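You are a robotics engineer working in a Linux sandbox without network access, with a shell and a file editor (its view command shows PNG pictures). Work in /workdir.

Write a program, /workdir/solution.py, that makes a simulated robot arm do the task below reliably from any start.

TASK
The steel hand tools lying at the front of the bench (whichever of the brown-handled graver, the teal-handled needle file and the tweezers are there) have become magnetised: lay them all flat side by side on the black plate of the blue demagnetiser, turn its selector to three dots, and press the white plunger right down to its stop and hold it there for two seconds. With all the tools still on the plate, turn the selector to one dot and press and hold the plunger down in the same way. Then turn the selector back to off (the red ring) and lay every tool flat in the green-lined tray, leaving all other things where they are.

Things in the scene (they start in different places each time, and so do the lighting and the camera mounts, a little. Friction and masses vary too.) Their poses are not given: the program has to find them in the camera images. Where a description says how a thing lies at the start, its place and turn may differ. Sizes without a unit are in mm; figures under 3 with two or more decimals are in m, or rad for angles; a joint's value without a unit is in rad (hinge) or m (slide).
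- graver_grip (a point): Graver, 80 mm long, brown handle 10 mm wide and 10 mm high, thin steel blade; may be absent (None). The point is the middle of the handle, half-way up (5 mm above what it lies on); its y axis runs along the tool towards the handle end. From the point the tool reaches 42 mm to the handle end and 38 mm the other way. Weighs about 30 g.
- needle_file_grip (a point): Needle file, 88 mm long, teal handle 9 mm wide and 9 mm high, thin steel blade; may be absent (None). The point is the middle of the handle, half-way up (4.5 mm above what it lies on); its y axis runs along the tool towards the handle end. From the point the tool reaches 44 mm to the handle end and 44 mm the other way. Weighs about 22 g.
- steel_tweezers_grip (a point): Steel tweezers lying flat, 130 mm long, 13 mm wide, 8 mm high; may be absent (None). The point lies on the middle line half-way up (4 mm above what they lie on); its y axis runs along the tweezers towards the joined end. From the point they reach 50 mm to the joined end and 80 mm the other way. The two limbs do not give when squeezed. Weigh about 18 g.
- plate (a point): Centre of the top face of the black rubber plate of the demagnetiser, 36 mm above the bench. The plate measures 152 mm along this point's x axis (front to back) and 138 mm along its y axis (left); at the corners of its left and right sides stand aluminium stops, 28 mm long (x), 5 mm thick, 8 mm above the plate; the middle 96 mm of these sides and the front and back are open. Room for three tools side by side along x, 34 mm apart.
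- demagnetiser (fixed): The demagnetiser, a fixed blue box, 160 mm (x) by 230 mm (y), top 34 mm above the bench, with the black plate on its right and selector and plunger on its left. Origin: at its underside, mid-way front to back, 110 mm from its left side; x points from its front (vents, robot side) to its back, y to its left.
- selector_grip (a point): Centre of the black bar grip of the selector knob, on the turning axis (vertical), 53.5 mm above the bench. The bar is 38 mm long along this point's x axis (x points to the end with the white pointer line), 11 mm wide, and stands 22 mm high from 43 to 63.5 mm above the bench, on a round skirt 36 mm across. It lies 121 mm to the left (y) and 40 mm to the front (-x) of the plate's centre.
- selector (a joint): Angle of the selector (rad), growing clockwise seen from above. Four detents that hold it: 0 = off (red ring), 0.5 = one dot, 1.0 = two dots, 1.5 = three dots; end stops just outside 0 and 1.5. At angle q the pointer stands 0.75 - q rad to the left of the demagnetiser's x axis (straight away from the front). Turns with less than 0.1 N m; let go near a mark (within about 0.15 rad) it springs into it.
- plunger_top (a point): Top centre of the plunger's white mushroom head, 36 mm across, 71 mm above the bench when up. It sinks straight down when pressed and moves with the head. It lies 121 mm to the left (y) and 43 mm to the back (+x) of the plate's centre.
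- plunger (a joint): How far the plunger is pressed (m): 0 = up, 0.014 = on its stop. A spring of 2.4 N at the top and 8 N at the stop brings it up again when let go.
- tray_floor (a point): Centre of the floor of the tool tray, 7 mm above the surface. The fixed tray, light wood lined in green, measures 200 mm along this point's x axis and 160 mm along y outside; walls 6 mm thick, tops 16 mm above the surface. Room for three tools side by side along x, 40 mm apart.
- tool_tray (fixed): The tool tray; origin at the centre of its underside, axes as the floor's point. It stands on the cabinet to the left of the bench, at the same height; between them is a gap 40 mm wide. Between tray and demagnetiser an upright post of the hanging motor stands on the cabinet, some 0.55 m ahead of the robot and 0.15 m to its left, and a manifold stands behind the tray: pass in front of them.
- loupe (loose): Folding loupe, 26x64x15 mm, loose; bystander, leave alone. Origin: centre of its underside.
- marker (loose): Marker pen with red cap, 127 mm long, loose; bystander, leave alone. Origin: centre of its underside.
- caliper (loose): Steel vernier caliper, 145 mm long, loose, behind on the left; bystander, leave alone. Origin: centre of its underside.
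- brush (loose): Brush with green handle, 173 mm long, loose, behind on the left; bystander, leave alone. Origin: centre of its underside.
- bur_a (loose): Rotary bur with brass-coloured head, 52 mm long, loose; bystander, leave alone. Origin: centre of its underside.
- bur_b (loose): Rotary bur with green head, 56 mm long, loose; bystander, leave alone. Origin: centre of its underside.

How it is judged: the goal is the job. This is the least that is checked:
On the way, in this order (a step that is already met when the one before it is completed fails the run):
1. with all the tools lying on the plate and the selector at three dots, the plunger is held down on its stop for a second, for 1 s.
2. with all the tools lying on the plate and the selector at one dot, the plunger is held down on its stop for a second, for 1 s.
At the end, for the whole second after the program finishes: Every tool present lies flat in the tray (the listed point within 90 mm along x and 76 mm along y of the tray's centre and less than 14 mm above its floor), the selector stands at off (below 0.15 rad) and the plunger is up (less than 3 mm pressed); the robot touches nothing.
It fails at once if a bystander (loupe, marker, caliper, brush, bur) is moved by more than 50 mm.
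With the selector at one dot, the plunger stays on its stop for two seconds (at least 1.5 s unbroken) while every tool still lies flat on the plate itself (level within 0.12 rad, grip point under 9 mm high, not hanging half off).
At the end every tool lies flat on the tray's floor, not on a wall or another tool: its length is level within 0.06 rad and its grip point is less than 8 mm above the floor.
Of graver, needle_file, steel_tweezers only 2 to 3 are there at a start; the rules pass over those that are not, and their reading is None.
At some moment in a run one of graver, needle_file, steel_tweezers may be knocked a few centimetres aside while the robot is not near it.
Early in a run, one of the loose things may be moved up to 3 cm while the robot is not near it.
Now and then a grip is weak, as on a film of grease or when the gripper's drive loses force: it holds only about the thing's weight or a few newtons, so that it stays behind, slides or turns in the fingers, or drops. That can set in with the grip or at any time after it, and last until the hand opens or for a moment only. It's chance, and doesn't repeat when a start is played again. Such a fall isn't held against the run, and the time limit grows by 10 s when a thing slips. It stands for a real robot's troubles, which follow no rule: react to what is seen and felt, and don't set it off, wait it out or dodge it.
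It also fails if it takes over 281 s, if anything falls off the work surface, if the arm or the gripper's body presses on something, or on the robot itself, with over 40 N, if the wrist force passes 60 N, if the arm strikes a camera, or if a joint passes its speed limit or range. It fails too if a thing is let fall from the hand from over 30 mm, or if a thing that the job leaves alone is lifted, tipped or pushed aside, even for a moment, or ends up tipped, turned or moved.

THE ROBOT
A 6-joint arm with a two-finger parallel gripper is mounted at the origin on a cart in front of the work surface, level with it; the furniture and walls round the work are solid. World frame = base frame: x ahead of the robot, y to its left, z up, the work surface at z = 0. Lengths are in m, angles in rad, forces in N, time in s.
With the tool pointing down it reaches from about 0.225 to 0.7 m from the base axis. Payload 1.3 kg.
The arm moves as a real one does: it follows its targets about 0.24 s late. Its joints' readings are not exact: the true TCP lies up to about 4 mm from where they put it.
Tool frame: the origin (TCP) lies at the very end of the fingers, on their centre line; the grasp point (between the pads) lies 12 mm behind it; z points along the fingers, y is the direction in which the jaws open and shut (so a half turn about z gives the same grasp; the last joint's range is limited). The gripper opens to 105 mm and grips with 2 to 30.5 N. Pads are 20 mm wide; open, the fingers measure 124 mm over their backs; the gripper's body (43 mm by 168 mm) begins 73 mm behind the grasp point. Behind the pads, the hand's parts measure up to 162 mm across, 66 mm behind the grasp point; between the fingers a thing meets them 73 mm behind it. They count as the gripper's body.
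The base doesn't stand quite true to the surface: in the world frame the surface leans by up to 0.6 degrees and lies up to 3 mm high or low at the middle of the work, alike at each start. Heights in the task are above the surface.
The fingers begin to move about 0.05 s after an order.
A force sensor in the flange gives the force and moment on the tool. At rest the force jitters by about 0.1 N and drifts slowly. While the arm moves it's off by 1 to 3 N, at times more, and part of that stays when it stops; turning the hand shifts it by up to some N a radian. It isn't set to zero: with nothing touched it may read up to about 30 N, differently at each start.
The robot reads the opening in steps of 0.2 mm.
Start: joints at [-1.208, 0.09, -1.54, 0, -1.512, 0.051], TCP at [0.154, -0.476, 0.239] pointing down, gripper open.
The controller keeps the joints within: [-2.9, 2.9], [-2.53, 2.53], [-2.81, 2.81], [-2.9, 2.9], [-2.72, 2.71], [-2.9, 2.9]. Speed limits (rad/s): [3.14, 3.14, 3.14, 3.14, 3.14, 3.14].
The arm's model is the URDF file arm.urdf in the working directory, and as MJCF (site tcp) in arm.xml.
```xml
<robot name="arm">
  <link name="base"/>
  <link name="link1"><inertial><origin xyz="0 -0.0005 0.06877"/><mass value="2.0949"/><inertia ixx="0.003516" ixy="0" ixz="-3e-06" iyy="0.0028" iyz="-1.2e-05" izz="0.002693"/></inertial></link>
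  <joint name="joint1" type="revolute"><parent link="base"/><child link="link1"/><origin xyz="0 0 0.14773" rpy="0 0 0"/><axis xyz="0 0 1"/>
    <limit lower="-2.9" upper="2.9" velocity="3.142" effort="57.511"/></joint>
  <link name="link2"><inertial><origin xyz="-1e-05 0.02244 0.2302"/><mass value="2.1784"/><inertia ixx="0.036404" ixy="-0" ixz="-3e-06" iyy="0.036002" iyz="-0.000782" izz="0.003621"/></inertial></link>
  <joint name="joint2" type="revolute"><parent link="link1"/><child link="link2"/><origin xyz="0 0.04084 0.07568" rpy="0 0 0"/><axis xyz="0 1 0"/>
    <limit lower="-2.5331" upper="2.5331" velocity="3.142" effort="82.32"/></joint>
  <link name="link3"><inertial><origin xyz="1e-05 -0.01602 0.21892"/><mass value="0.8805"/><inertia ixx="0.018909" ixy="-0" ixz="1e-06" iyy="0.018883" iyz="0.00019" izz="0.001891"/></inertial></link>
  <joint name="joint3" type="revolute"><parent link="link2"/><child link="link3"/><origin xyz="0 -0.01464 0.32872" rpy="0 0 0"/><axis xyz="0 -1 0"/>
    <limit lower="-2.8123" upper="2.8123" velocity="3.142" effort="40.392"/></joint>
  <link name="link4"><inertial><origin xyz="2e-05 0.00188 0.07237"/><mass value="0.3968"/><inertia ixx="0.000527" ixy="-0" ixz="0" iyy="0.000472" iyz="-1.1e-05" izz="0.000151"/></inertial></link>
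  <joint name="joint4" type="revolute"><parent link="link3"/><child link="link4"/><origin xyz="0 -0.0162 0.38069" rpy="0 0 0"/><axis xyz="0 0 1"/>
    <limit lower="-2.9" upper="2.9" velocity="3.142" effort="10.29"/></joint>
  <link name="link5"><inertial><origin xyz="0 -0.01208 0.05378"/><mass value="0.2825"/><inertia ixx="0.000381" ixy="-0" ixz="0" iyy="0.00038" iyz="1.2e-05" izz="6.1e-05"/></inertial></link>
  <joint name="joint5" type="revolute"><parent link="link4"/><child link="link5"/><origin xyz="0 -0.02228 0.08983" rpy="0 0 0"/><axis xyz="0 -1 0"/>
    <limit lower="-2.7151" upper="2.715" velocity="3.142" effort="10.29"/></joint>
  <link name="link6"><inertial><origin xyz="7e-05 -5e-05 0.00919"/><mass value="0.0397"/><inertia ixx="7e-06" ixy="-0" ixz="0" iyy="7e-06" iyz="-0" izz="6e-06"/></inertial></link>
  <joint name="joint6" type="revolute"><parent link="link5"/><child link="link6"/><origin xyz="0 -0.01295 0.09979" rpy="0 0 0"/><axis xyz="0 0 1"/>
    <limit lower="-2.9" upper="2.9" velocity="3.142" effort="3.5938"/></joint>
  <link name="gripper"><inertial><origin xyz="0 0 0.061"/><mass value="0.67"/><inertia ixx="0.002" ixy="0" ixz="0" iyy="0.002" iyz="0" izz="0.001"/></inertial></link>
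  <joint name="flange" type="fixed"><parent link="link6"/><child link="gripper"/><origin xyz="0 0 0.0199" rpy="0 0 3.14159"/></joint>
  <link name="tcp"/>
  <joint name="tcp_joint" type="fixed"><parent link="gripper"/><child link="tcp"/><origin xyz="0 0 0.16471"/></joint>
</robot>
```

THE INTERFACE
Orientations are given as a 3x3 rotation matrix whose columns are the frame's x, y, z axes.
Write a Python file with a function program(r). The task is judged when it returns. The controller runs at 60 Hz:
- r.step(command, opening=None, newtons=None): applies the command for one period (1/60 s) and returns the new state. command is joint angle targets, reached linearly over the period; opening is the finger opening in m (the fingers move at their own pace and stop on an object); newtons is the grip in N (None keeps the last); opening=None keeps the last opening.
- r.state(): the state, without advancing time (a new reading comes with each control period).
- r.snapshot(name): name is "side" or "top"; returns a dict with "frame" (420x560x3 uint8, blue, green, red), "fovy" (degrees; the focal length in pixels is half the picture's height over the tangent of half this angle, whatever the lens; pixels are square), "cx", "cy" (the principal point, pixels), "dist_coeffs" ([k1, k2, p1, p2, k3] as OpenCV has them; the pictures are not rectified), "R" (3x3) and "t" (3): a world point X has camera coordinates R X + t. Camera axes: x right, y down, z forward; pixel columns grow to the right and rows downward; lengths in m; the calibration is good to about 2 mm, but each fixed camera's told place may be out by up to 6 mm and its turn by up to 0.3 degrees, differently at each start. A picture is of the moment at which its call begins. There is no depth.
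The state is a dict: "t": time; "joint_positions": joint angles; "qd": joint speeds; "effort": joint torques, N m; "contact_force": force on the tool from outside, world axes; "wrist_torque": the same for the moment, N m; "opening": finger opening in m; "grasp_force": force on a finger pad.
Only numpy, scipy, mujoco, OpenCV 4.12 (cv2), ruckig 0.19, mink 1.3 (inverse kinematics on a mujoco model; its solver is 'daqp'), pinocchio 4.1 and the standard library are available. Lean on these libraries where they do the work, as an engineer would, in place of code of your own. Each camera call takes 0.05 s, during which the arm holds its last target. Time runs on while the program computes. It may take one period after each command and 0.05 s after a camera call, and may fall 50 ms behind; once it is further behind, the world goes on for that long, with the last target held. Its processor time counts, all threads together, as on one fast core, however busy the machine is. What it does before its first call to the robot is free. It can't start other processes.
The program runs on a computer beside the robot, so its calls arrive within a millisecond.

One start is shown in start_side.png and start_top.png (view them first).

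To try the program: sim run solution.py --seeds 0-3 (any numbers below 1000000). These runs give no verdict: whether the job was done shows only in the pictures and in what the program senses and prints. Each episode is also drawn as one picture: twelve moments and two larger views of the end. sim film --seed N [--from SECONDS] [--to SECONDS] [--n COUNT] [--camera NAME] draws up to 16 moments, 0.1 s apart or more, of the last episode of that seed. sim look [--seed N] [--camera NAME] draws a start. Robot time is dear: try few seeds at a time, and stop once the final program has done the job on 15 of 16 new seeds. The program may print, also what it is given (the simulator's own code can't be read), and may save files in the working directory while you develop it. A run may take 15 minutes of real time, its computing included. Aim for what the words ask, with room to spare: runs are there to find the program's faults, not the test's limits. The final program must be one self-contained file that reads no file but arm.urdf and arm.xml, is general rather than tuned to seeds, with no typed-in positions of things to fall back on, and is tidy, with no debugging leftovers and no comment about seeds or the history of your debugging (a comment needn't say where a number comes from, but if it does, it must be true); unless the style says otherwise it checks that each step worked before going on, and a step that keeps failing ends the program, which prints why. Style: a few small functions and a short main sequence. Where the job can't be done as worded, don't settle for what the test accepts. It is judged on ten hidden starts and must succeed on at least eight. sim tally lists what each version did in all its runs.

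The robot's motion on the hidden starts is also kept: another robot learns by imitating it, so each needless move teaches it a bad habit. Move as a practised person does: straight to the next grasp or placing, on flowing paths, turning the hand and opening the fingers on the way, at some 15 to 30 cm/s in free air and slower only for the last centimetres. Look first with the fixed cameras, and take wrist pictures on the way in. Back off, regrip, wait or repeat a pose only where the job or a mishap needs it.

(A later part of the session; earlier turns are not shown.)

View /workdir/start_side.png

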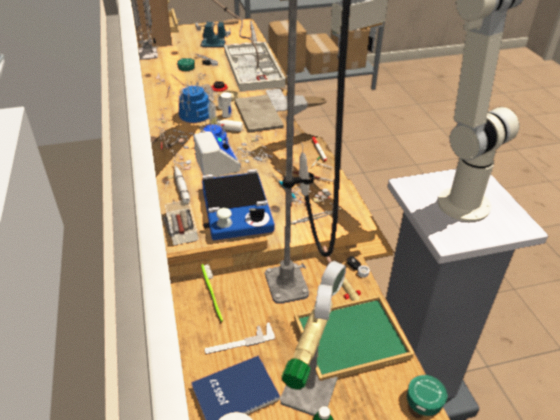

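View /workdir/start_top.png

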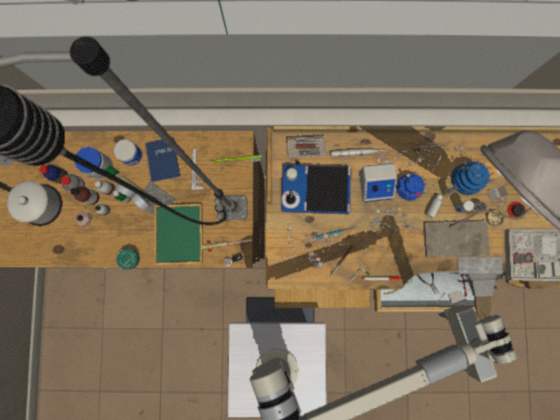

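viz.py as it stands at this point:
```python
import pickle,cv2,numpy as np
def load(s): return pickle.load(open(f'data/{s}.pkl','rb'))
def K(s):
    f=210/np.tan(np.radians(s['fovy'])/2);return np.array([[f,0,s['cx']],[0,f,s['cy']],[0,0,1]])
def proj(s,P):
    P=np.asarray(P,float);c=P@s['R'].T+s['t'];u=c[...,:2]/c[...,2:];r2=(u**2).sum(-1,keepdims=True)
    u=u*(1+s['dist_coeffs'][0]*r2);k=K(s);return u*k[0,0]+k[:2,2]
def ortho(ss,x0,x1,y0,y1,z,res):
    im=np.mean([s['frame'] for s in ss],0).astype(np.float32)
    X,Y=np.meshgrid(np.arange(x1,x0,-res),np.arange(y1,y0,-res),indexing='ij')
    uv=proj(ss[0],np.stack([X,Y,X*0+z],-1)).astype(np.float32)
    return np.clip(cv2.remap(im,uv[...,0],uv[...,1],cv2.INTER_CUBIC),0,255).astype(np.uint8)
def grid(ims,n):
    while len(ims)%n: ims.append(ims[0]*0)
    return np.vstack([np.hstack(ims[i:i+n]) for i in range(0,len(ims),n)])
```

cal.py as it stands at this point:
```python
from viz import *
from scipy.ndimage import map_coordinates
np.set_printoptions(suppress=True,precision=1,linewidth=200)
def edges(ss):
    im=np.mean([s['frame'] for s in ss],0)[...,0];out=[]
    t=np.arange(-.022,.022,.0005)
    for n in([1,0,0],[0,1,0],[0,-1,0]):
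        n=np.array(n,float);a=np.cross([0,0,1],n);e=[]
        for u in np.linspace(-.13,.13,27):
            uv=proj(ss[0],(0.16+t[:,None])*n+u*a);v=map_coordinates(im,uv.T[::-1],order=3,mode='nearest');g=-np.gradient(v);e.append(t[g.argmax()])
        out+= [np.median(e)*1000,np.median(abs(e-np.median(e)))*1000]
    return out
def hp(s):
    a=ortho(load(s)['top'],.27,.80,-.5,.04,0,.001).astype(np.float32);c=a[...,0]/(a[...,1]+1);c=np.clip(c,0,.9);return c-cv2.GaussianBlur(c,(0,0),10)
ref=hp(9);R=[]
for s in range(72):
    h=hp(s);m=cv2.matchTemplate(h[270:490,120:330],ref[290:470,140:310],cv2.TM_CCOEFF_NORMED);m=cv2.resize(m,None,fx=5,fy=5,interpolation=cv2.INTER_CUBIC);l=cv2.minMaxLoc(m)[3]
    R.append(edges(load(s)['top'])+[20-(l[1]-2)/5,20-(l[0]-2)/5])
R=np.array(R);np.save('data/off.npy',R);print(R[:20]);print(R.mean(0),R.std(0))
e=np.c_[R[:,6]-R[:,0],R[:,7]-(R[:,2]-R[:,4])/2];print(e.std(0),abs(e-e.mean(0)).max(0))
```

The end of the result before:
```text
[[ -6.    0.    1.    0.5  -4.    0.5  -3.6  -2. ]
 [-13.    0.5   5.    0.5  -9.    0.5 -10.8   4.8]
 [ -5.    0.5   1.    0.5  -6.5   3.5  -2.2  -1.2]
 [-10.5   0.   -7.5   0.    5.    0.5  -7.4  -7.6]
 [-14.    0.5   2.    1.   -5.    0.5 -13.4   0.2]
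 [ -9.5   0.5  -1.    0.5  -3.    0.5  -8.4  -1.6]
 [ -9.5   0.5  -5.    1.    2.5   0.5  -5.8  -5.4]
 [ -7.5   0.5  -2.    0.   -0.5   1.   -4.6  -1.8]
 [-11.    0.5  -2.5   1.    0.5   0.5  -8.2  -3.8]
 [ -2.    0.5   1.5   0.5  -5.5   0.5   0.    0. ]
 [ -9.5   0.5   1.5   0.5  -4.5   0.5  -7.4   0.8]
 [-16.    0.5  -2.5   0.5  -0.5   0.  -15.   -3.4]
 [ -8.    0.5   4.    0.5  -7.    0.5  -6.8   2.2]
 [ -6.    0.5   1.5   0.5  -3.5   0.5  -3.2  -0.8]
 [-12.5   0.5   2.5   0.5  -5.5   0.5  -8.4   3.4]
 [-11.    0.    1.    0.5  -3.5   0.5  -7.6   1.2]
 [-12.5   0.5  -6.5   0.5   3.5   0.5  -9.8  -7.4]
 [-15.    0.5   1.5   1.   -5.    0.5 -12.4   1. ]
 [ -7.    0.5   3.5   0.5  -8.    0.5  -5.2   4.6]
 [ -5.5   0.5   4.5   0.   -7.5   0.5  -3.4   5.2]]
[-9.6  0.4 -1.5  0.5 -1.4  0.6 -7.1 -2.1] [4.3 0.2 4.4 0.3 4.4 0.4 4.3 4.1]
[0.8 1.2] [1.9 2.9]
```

```bash
cd /workdir; cat > gt.py <<'E'
from viz import *
from scipy.ndimage import median_filter,percentile_filter
R=np.load('data/off.npy');off=(R[:,6:]-R[:,6:].mean(0))/1000
def cam(s):
    ss=load(s)['top'];c=dict(ss[0]);c['t']=c['t']+c['R']@np.r_[off[s],0];c['frame']=np.mean([x['frame'] for x in ss],0).astype(np.float32);return c
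def orth(c,im,res,box=(.26,.56,-.36,.04)):
    X,Y=np.meshgrid(np.arange(box[1],box[0],-res),np.arange(box[3],box[2],-res),indexing='ij')
    uv=proj(c,np.stack([X,Y,X*0+.005],-1)).astype(np.float32);return cv2.remap(im.astype(np.float32),uv[...,0],uv[...,1],cv2.INTER_CUBIC)
if __name__=='__main__':
  G=[]
  for s in range(72):
    c=cam(s);im=c['frame'];r=im[...,0]/im[...,1];G.append(orth(c,r-percentile_filter(r,30,13),.001))
  G=np.array(G);med=np.median(G,0);sd=cv2.GaussianBlur(np.percentile(abs(G-med),70,axis=0).astype(np.float32),(0,0),1)
  def tm(a):
    t=np.zeros((181,181),np.float32);u=np.array([50,35,0,-25,-50,-80]);w=np.array([1,2,5,5.5,4.5,1])
    for sg in(1,-1):
        P=np.c_[u*np.sin(a)+sg*w*np.cos(a),u*np.cos(a)-sg*w*np.sin(a)];cv2.polylines(t,[np.int32((90-P)*16)],False,1,2,8,4)
    cv2.circle(t,(int(90-44*np.sin(a)+.5),int(90-44*np.cos(a)+.5)),4,2,-1)
    t=cv2.GaussianBlur(t,(0,0),1.5)-cv2.GaussianBlur(t,(0,0),7);return t/np.linalg.norm(t)
  A=np.radians(np.arange(0,360,1.5));T=[tm(a) for a in A];out=[];ims=[]
  for s in range(72):
    D=G[s]-med;big=cv2.morphologyEx((D>.3).astype(np.uint8),cv2.MORPH_OPEN,np.ones((3,3)))
    n,l,st,_=cv2.connectedComponentsWithStats(big);big=np.isin(l,[i for i in range(1,n) if st[i,4]>250]).astype(np.uint8)
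    c=cam(s);o=orth(c,c['frame'],.001);big|=(o[...,2]/o[...,1]>1.6)
    Z=(np.clip(D,-.03,.1)/(1+(sd/.03)**2)*(1-cv2.dilate(big,np.ones((11,11))))).astype(np.float32)
    M=np.array([cv2.filter2D(Z,-1,t,borderType=0) for t in T]);k,i,j=np.unravel_index(M.argmax(),M.shape)
    out.append([.56-i/1000,.04-j/1000,A[k],M.max()])
    v=cv2.cvtColor(np.clip(D*1100+50,0,255).astype(np.uint8),8)
    for u,col in((60,(0,0,255)),(-88,(0,255,0))):cv2.circle(v,(int(j-u*np.sin(A[k])),int(i-u*np.cos(A[k]))),3,col,-1)
    cv2.putText(v,'%d %.2f'%(s,M.max()),(5,280),0,.8,(0,255,255),2);ims.append(cv2.resize(v,None,fx=.82,fy=.82,interpolation=3))
  np.save('data/gt.npy',out);cv2.imwrite('pics/a.png',grid(ims[:36],6));cv2.imwrite('pics/b.png',grid(ims[36:],6))
E
time python3 gt.py
```

View /workdir/pics/a.png

View /workdir/pics/b.png

```text

real	12m3.404s
user	6m1.447s
sys	5m48.071s
```

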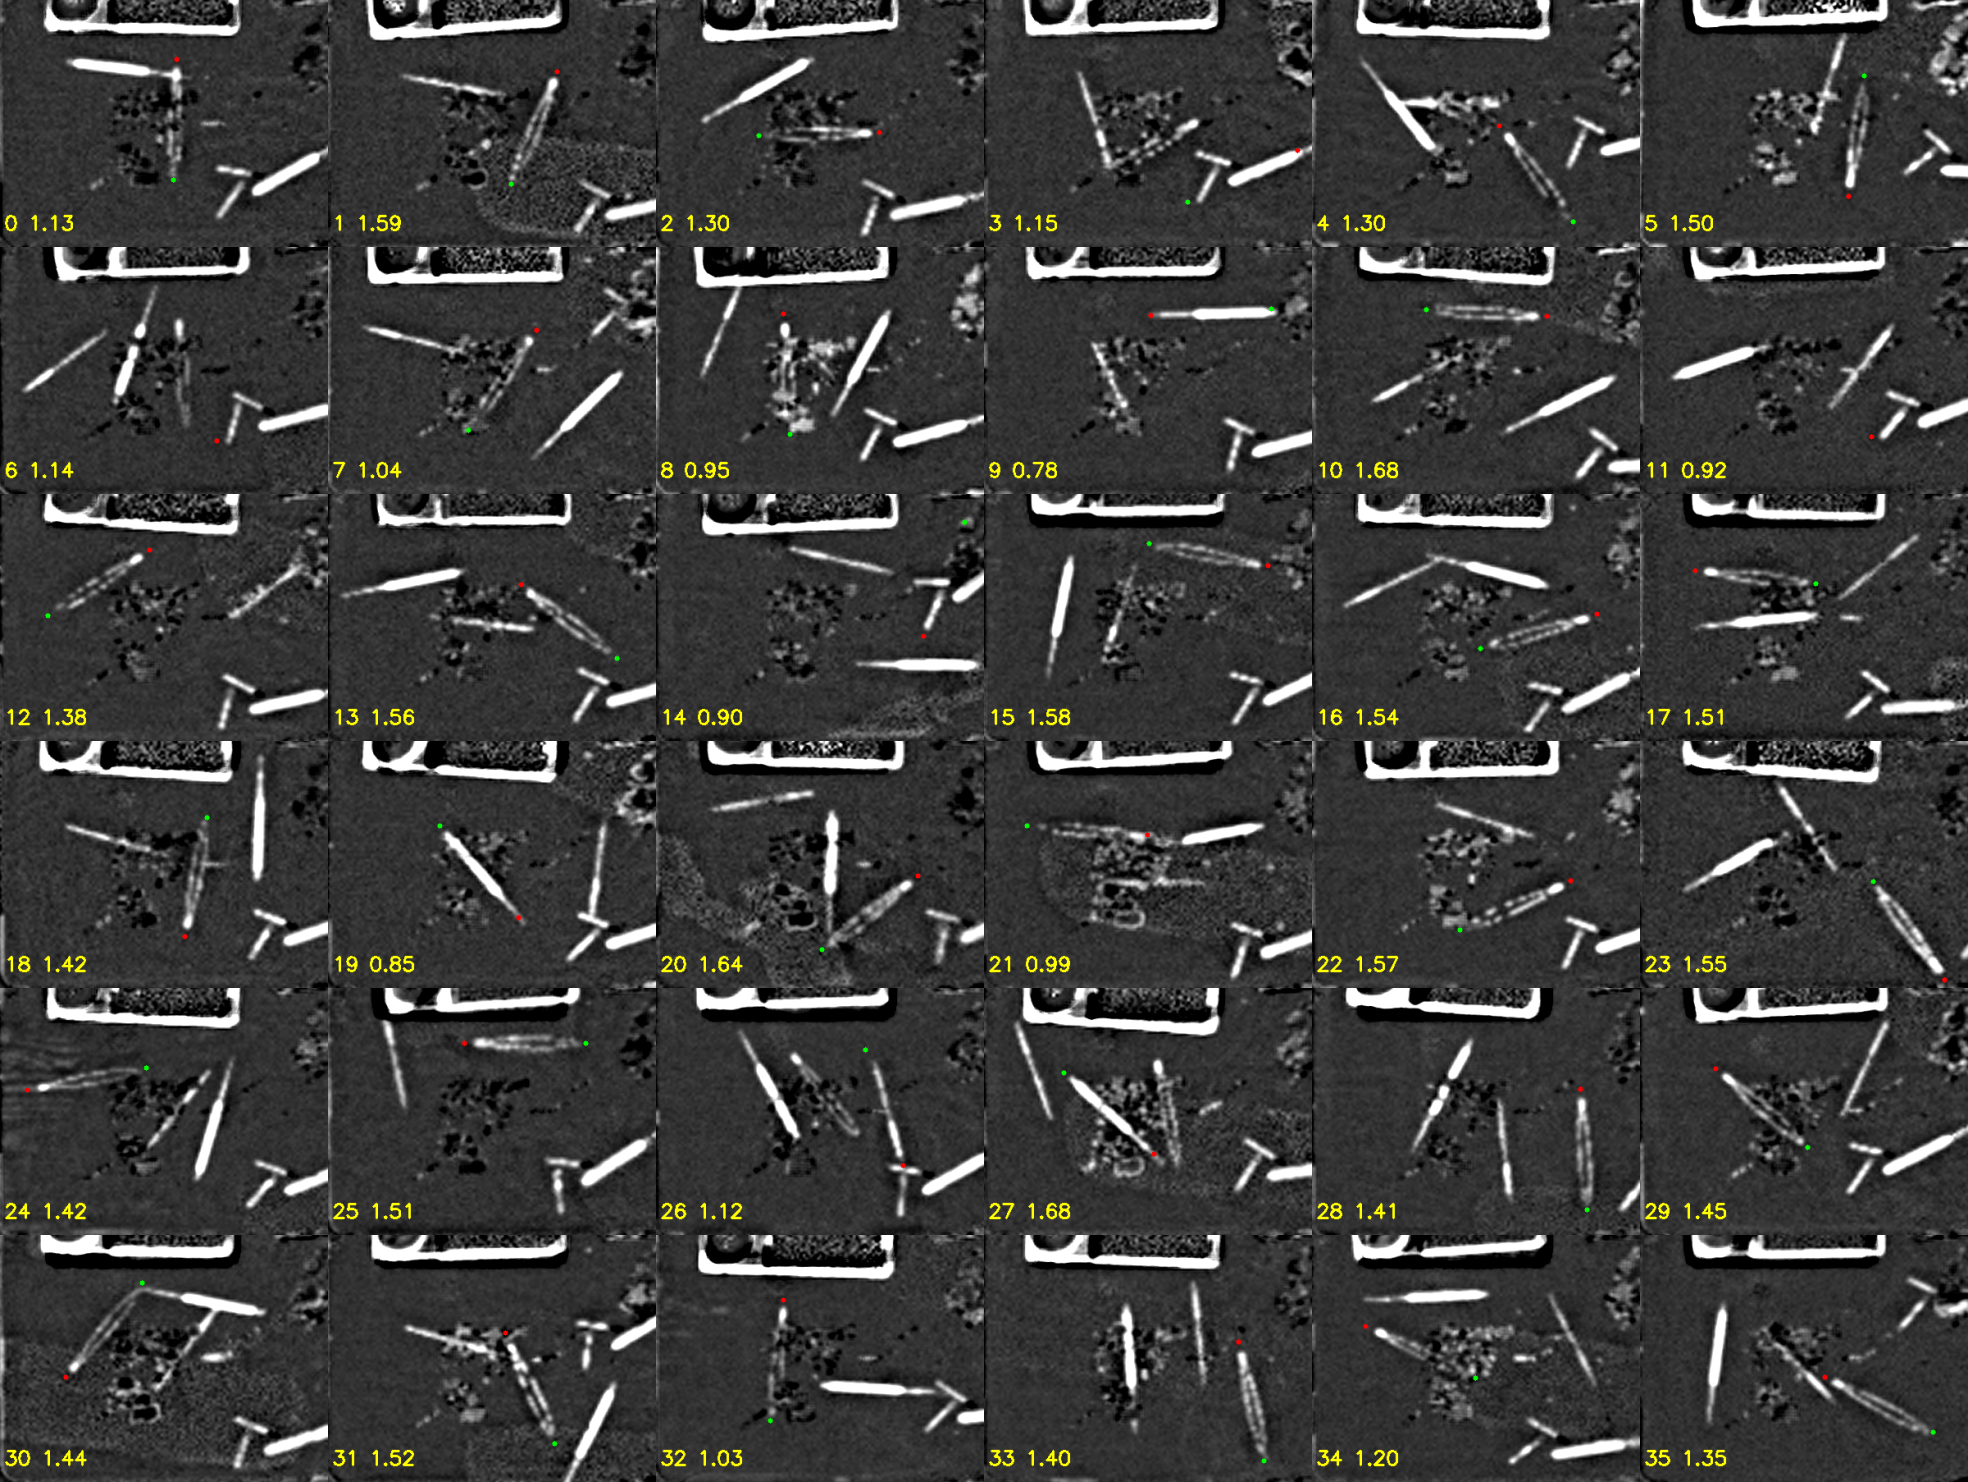

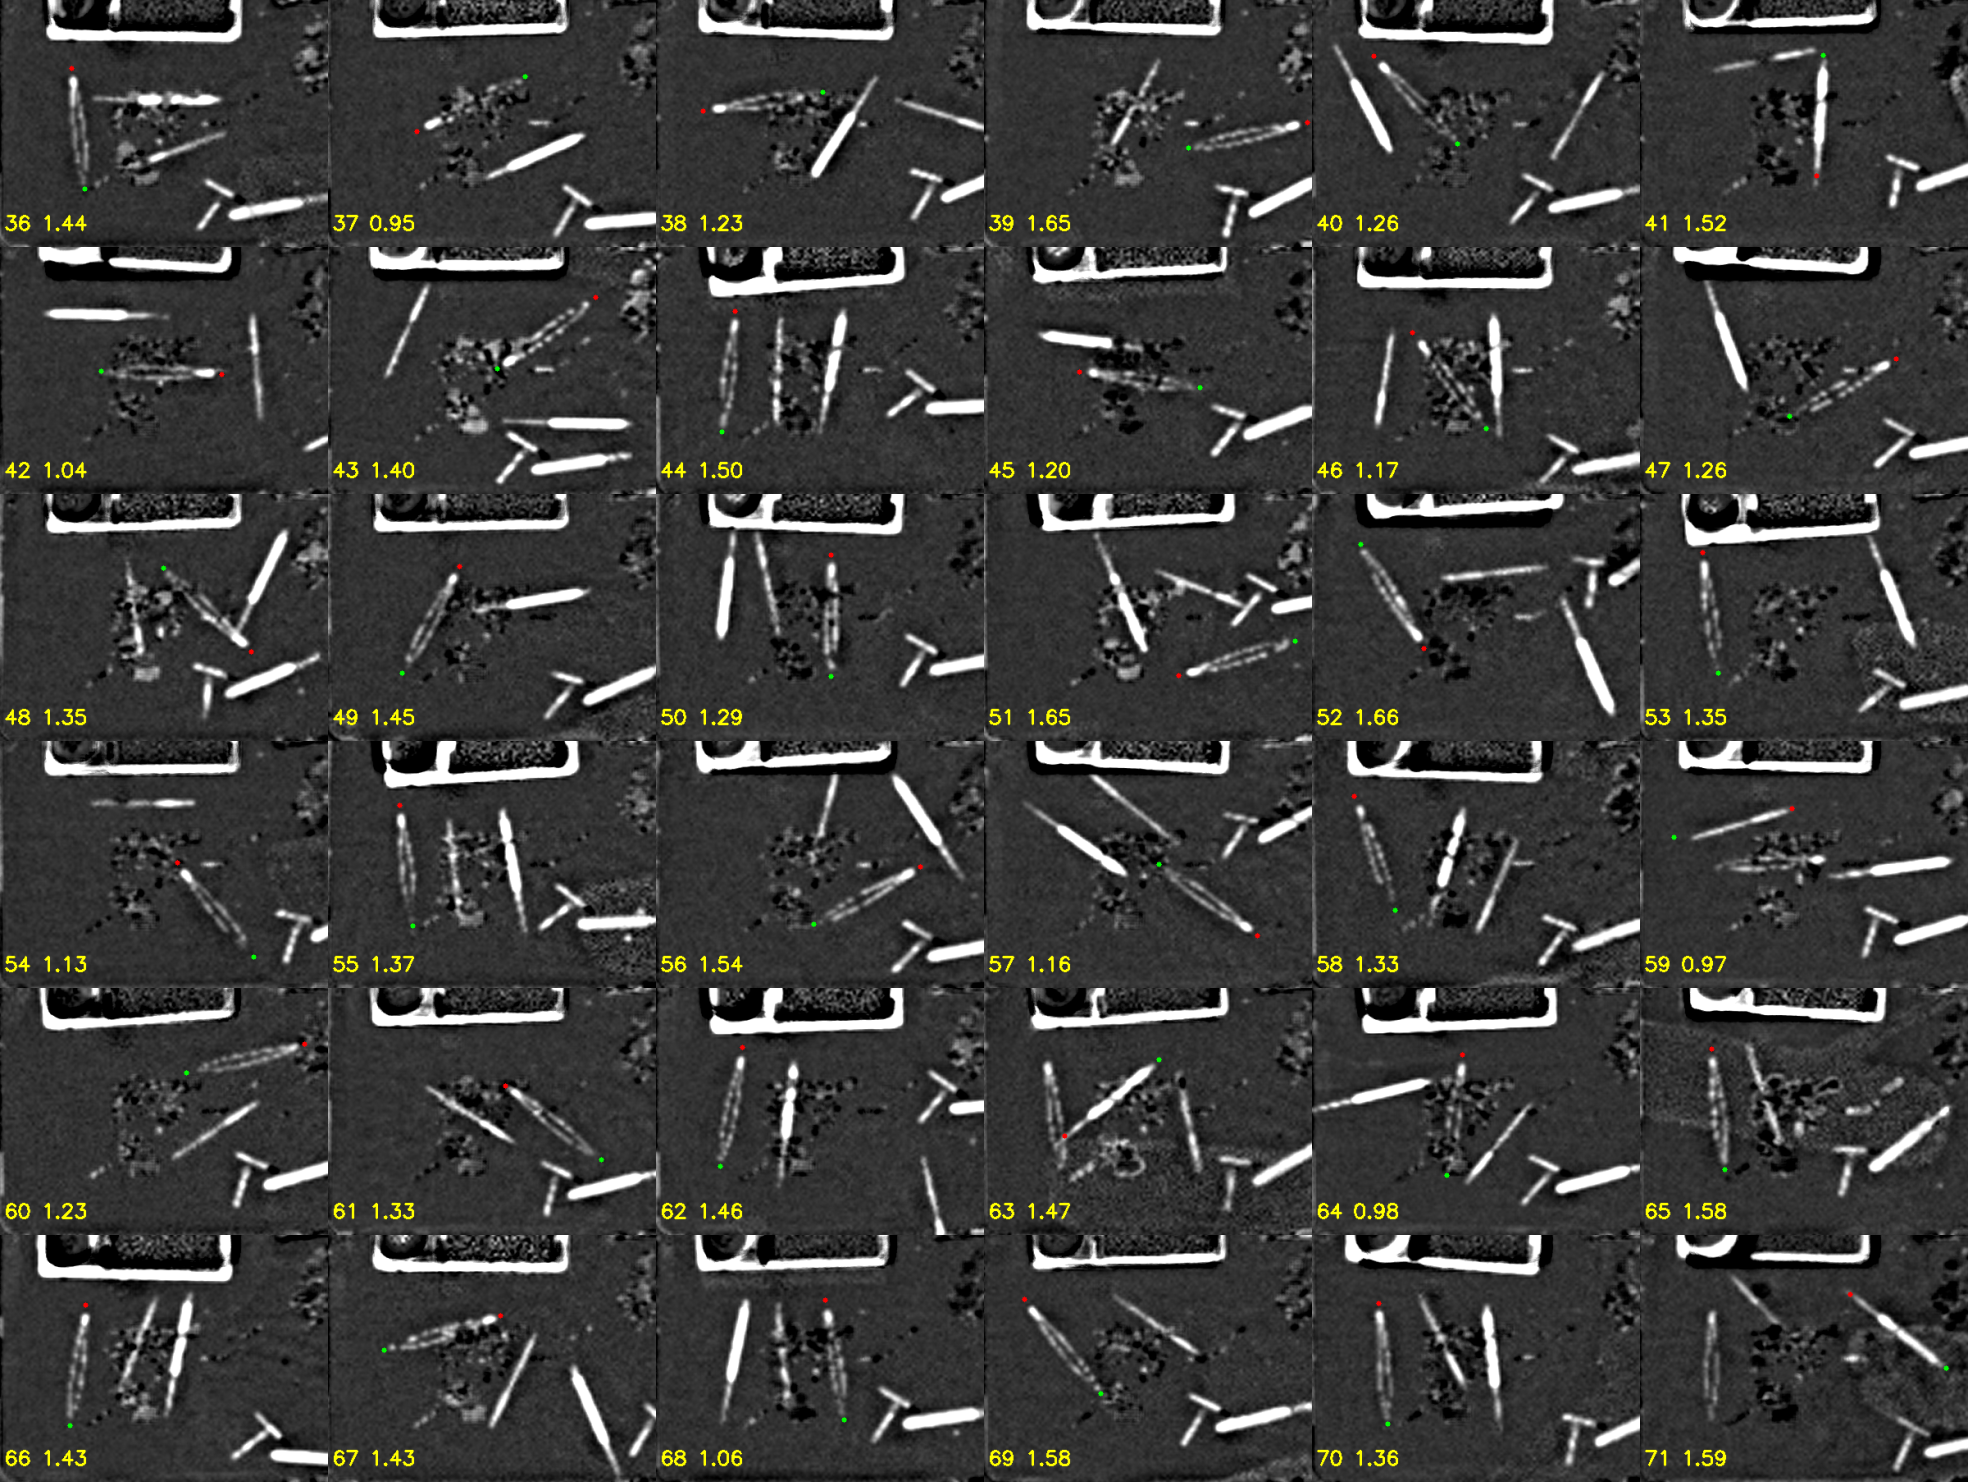

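```bash
cd /workdir; cat > env.sh <<'E'
export MALLOC_MMAP_THRESHOLD_=1000000000 MALLOC_TRIM_THRESHOLD_=2000000000 OMP_NUM_THREADS=1 OPENBLAS_NUM_THREADS=1
E
. ./env.sh; cat > avg.py <<'E'
from gt import *
np.set_printoptions(suppress=True,precision=2,linewidth=220)
gt=np.load('data/gt.npy');bad=[9,11,14,19,41,3,6,26,27,43,59,63,71,47]
def patch(c,p,a,L=110,W=20,z=.005):
    u,v=np.meshgrid(np.arange(-L,L+1)/1e3,np.arange(-W,W+1)/1e3)
    P=np.stack([p[0]+u*np.cos(a)-v*np.sin(a),p[1]+u*np.sin(a)+v*np.cos(a),u*0+z],-1);uv=proj(c,P).astype(np.float32)
    return cv2.remap(c['frame'],uv[...,0],uv[...,1],cv2.INTER_CUBIC)
C=[cam(s) for s in range(72)]
P=np.array([patch(C[s],gt[s],gt[s,2]) for s in range(72) if s not in bad and gt[s,3]>1.25])
r=P[...,0]/P[...,1];r-=np.percentile(r,30,axis=(1,2))[:,None,None];m=np.median(r,0)
for u in range(-90,60,6):print(u,(m[20:33,110+u]/2+m[20:7:-1,110+u]/2))
out=[np.dstack([m*1200+30]*3),np.median(P,0)]
for name in('teal','brown'):
    Q=[]
    for s,c in enumerate(C):
        o=orth(c,c['frame'],.001,(.26,.51,-.36,.03));b,g,rr=o.transpose(2,0,1)
        k=((g>1.5*rr)&(b<1.35*g)) if name=='teal' else ((rr-g>1.8*(g-b)+8)&(rr<2.2*g)&(rr>1.35*g))
        n,l,st,ce=cv2.connectedComponentsWithStats(k.astype(np.uint8))
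        if n<2:continue
        i=1+st[1:,4].argmax();pts=np.argwhere(l==i);w,V=np.linalg.eigh(np.cov(pts.T));ln=np.sqrt(12*w[1])
        if ln<65:continue
        p=np.array([.51,.03])-pts.mean(0)/1e3;a=np.arctan2(V[1,1],V[0,1]);q=patch(c,p,a);rt=q[20,:,0]/q[20,:,1]
        if np.median(rt[165:195])>np.median(rt[25:55]):q=q[::-1,::-1]
        Q.append(q)
    Q=np.array(Q);m=np.median(Q,0);out.append(m);print(name,len(Q));print(np.median(Q[:12,20,90:130],1).round().T);print(np.c_[np.arange(-110,60,4),m[20,:170:4]].T.astype(int))
cv2.imwrite('pics/a.png',cv2.resize(np.clip(np.vstack(out),0,255).astype(np.uint8),None,fx=5,fy=5,interpolation=2))
cv2.imwrite('pics/b.png',grid([ortho([C[s]],.27,.62,-.02,.55,.007,.0012) for s in range(16)],4))
E
time python3 avg.py
```

View /workdir/pics/a.png

View /workdir/pics/b.png

```text
-90 [0.   0.   0.   0.   0.01 0.   0.   0.01 0.01 0.   0.   0.   0.  ]
-84 [0.01 0.01 0.01 0.01 0.01 0.01 0.   0.   0.   0.   0.01 0.01 0.01]
-78 [ 0.06  0.06  0.05  0.04  0.03  0.02  0.01  0.01  0.    0.    0.    0.   -0.  ]
-72 [ 0.07  0.07  0.07  0.06  0.05  0.03  0.02  0.01  0.01  0.   -0.    0.    0.  ]
-66 [ 0.06  0.06  0.07  0.07  0.06  0.05  0.03  0.03  0.02  0.01  0.   -0.   -0.  ]
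-60 [ 0.04  0.05  0.05  0.05  0.06  0.05  0.04  0.03  0.02  0.01  0.   -0.   -0.  ]
-54 [0.03 0.03 0.04 0.05 0.06 0.07 0.06 0.05 0.03 0.02 0.01 0.01 0.  ]
-48 [ 0.01  0.02  0.03  0.05  0.06  0.07  0.07  0.06  0.05  0.03  0.01  0.   -0.  ]
-42 [ 0.01  0.01  0.02  0.04  0.06  0.07  0.08  0.07  0.05  0.03  0.02  0.   -0.  ]
-36 [0.01 0.01 0.03 0.05 0.06 0.08 0.08 0.07 0.06 0.04 0.02 0.01 0.  ]
-30 [ 0.01  0.02  0.03  0.05  0.07  0.08  0.08  0.08  0.06  0.04  0.02  0.01 -0.  ]
-24 [0.01 0.01 0.02 0.04 0.06 0.07 0.08 0.07 0.06 0.04 0.02 0.01 0.  ]
-18 [0.02 0.02 0.04 0.05 0.07 0.09 0.09 0.08 0.06 0.04 0.03 0.01 0.  ]
-12 [ 0.03  0.03  0.04  0.06  0.08  0.09  0.09  0.08  0.06  0.04  0.02  0.01 -0.  ]
-6 [0.03 0.03 0.05 0.07 0.09 0.1  0.09 0.08 0.06 0.04 0.03 0.01 0.01]
0 [ 0.04  0.05  0.06  0.08  0.09  0.1   0.09  0.08  0.05  0.03  0.02  0.01 -0.  ]
6 [ 0.05  0.05  0.06  0.08  0.09  0.1   0.09  0.07  0.04  0.03  0.01  0.   -0.  ]
12 [ 0.06  0.06  0.07  0.09  0.1   0.09  0.08  0.06  0.04  0.02  0.01  0.   -0.  ]
18 [ 0.08  0.08  0.1   0.1   0.1   0.09  0.08  0.06  0.04  0.02  0.01 -0.   -0.  ]
24 [ 0.11  0.11  0.11  0.1   0.09  0.08  0.06  0.04  0.03  0.01  0.    0.   -0.  ]
30 [0.14 0.14 0.12 0.1  0.08 0.06 0.04 0.02 0.02 0.01 0.01 0.01 0.01]
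36 [0.25 0.23 0.2  0.16 0.12 0.08 0.05 0.03 0.02 0.01 0.01 0.01 0.01]
42 [0.28 0.28 0.25 0.21 0.16 0.11 0.07 0.04 0.02 0.01 0.01 0.01 0.01]
48 [0.17 0.16 0.14 0.11 0.08 0.06 0.04 0.02 0.02 0.01 0.01 0.02 0.01]
54 [0.02 0.02 0.02 0.02 0.02 0.02 0.02 0.02 0.02 0.02 0.02 0.02 0.02]
teal 45
[[151. 145. 179. 145. 139. 163. 152. 147. 153. 161. 173. 169.]
 [136. 132. 162. 130. 135. 148. 141. 131. 138. 147. 162. 152.]
 [ 32.  33.  36.  31.  49.  34.  57.  28.  55.  38.  65.  35.]]
[[-110 -106 -102  -98  -94  -90  -86  -82  -78  -74  -70  -66  -62  -58  -54  -50  -46  -42  -38  -34  -30  -26  -22  -18  -14  -10   -6   -2    2    6   10   14   18   22   26   30   34   38   42   46   50   54   58]
 [  90   93   93   94   96   95   94   96   98  103  103  105  101  101  101  103  112  134  144  149  147  148  147  148  148  150  150  149  150  149  148  148  148  148  148  149  149  149  136  120  109   99   97]
 [ 143  143  137  133  130  130  127  127  126  129  129  130  128  128  127  127  126  127  131  135  133  133  133  135  134  136  137  136  136  136  135  134  134  135  136  135  135  135  129  131  137  137  142]
 [ 177  177  171  161  153  155  150  144  142  142  144  145  140  142  143  144  124   76   46   40   38   43   41   42   39   39   43   38   39   38   40   42   41   41   42   38   40   46   82  131  150  162  175]]
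brown 10
[[ 60.  53.  56.  52.  60.  59.  56.  53.  59.  49.]
 [ 73.  66.  67.  63.  69.  71.  72.  66.  74.  64.]
 [118. 110. 115. 102. 113. 120. 126. 109. 121. 112.]]
[[-110 -106 -102  -98  -94  -90  -86  -82  -78  -74  -70  -66  -62  -58  -54  -50  -46  -42  -38  -34  -30  -26  -22  -18  -14  -10   -6   -2    2    6   10   14   18   22   26   30   34   38   42   46   50   54   58]
 [  93   93   92   94   94   91   94   95   96   98  105  105  113  113  125  121  112   99   72   55   56   53   54   55   55   53   55   56   57   57   55   54   54   54   56   55   55   57   75   82   88   92   95]
 [ 143  144  135  135  135  133  131  129  123  123  130  127  126  125  135  137  127  115   87   72   69   67   66   68   66   66   67   68   67   69   69   68   69   67   69   71   72   77  107  125  135  133  138]
 [ 175  174  168  167  166  163  160  151  144  145  149  146  140  138  148  149  141  131  116  113  111  111  110  112  113  111  111  114  115  115  115  114  113  112  115  115  115  117  138  157  171  161  162]]
/workdir/avg.py:20: RuntimeWarning: Degrees of freedom <= 0 for slice
  i=1+st[1:,4].argmax();pts=np.argwhere(l==i);w,V=np.linalg.eigh(np.cov(pts.T));ln=np.sqrt(12*w[1])
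numpy/lib/_function_base_impl.py:2914: RuntimeWarning: divide by zero encountered in divide
  c *= np.true_divide(1, fact)
numpy/lib/_function_base_impl.py:2914: RuntimeWarning: invalid value encountered in multiply
  c *= np.true_divide(1, fact)
/workdir/avg.py:22: RuntimeWarning: invalid value encountered in divide
  p=np.array([.51,.03])-pts.mean(0)/1e3;a=np.arctan2(V[1,1],V[0,1]);q=patch(c,p,a);rt=q[20,:,0]/q[20,:,1]

real	1m6.686s
user	0m3.999s
sys	0m47.466s
```

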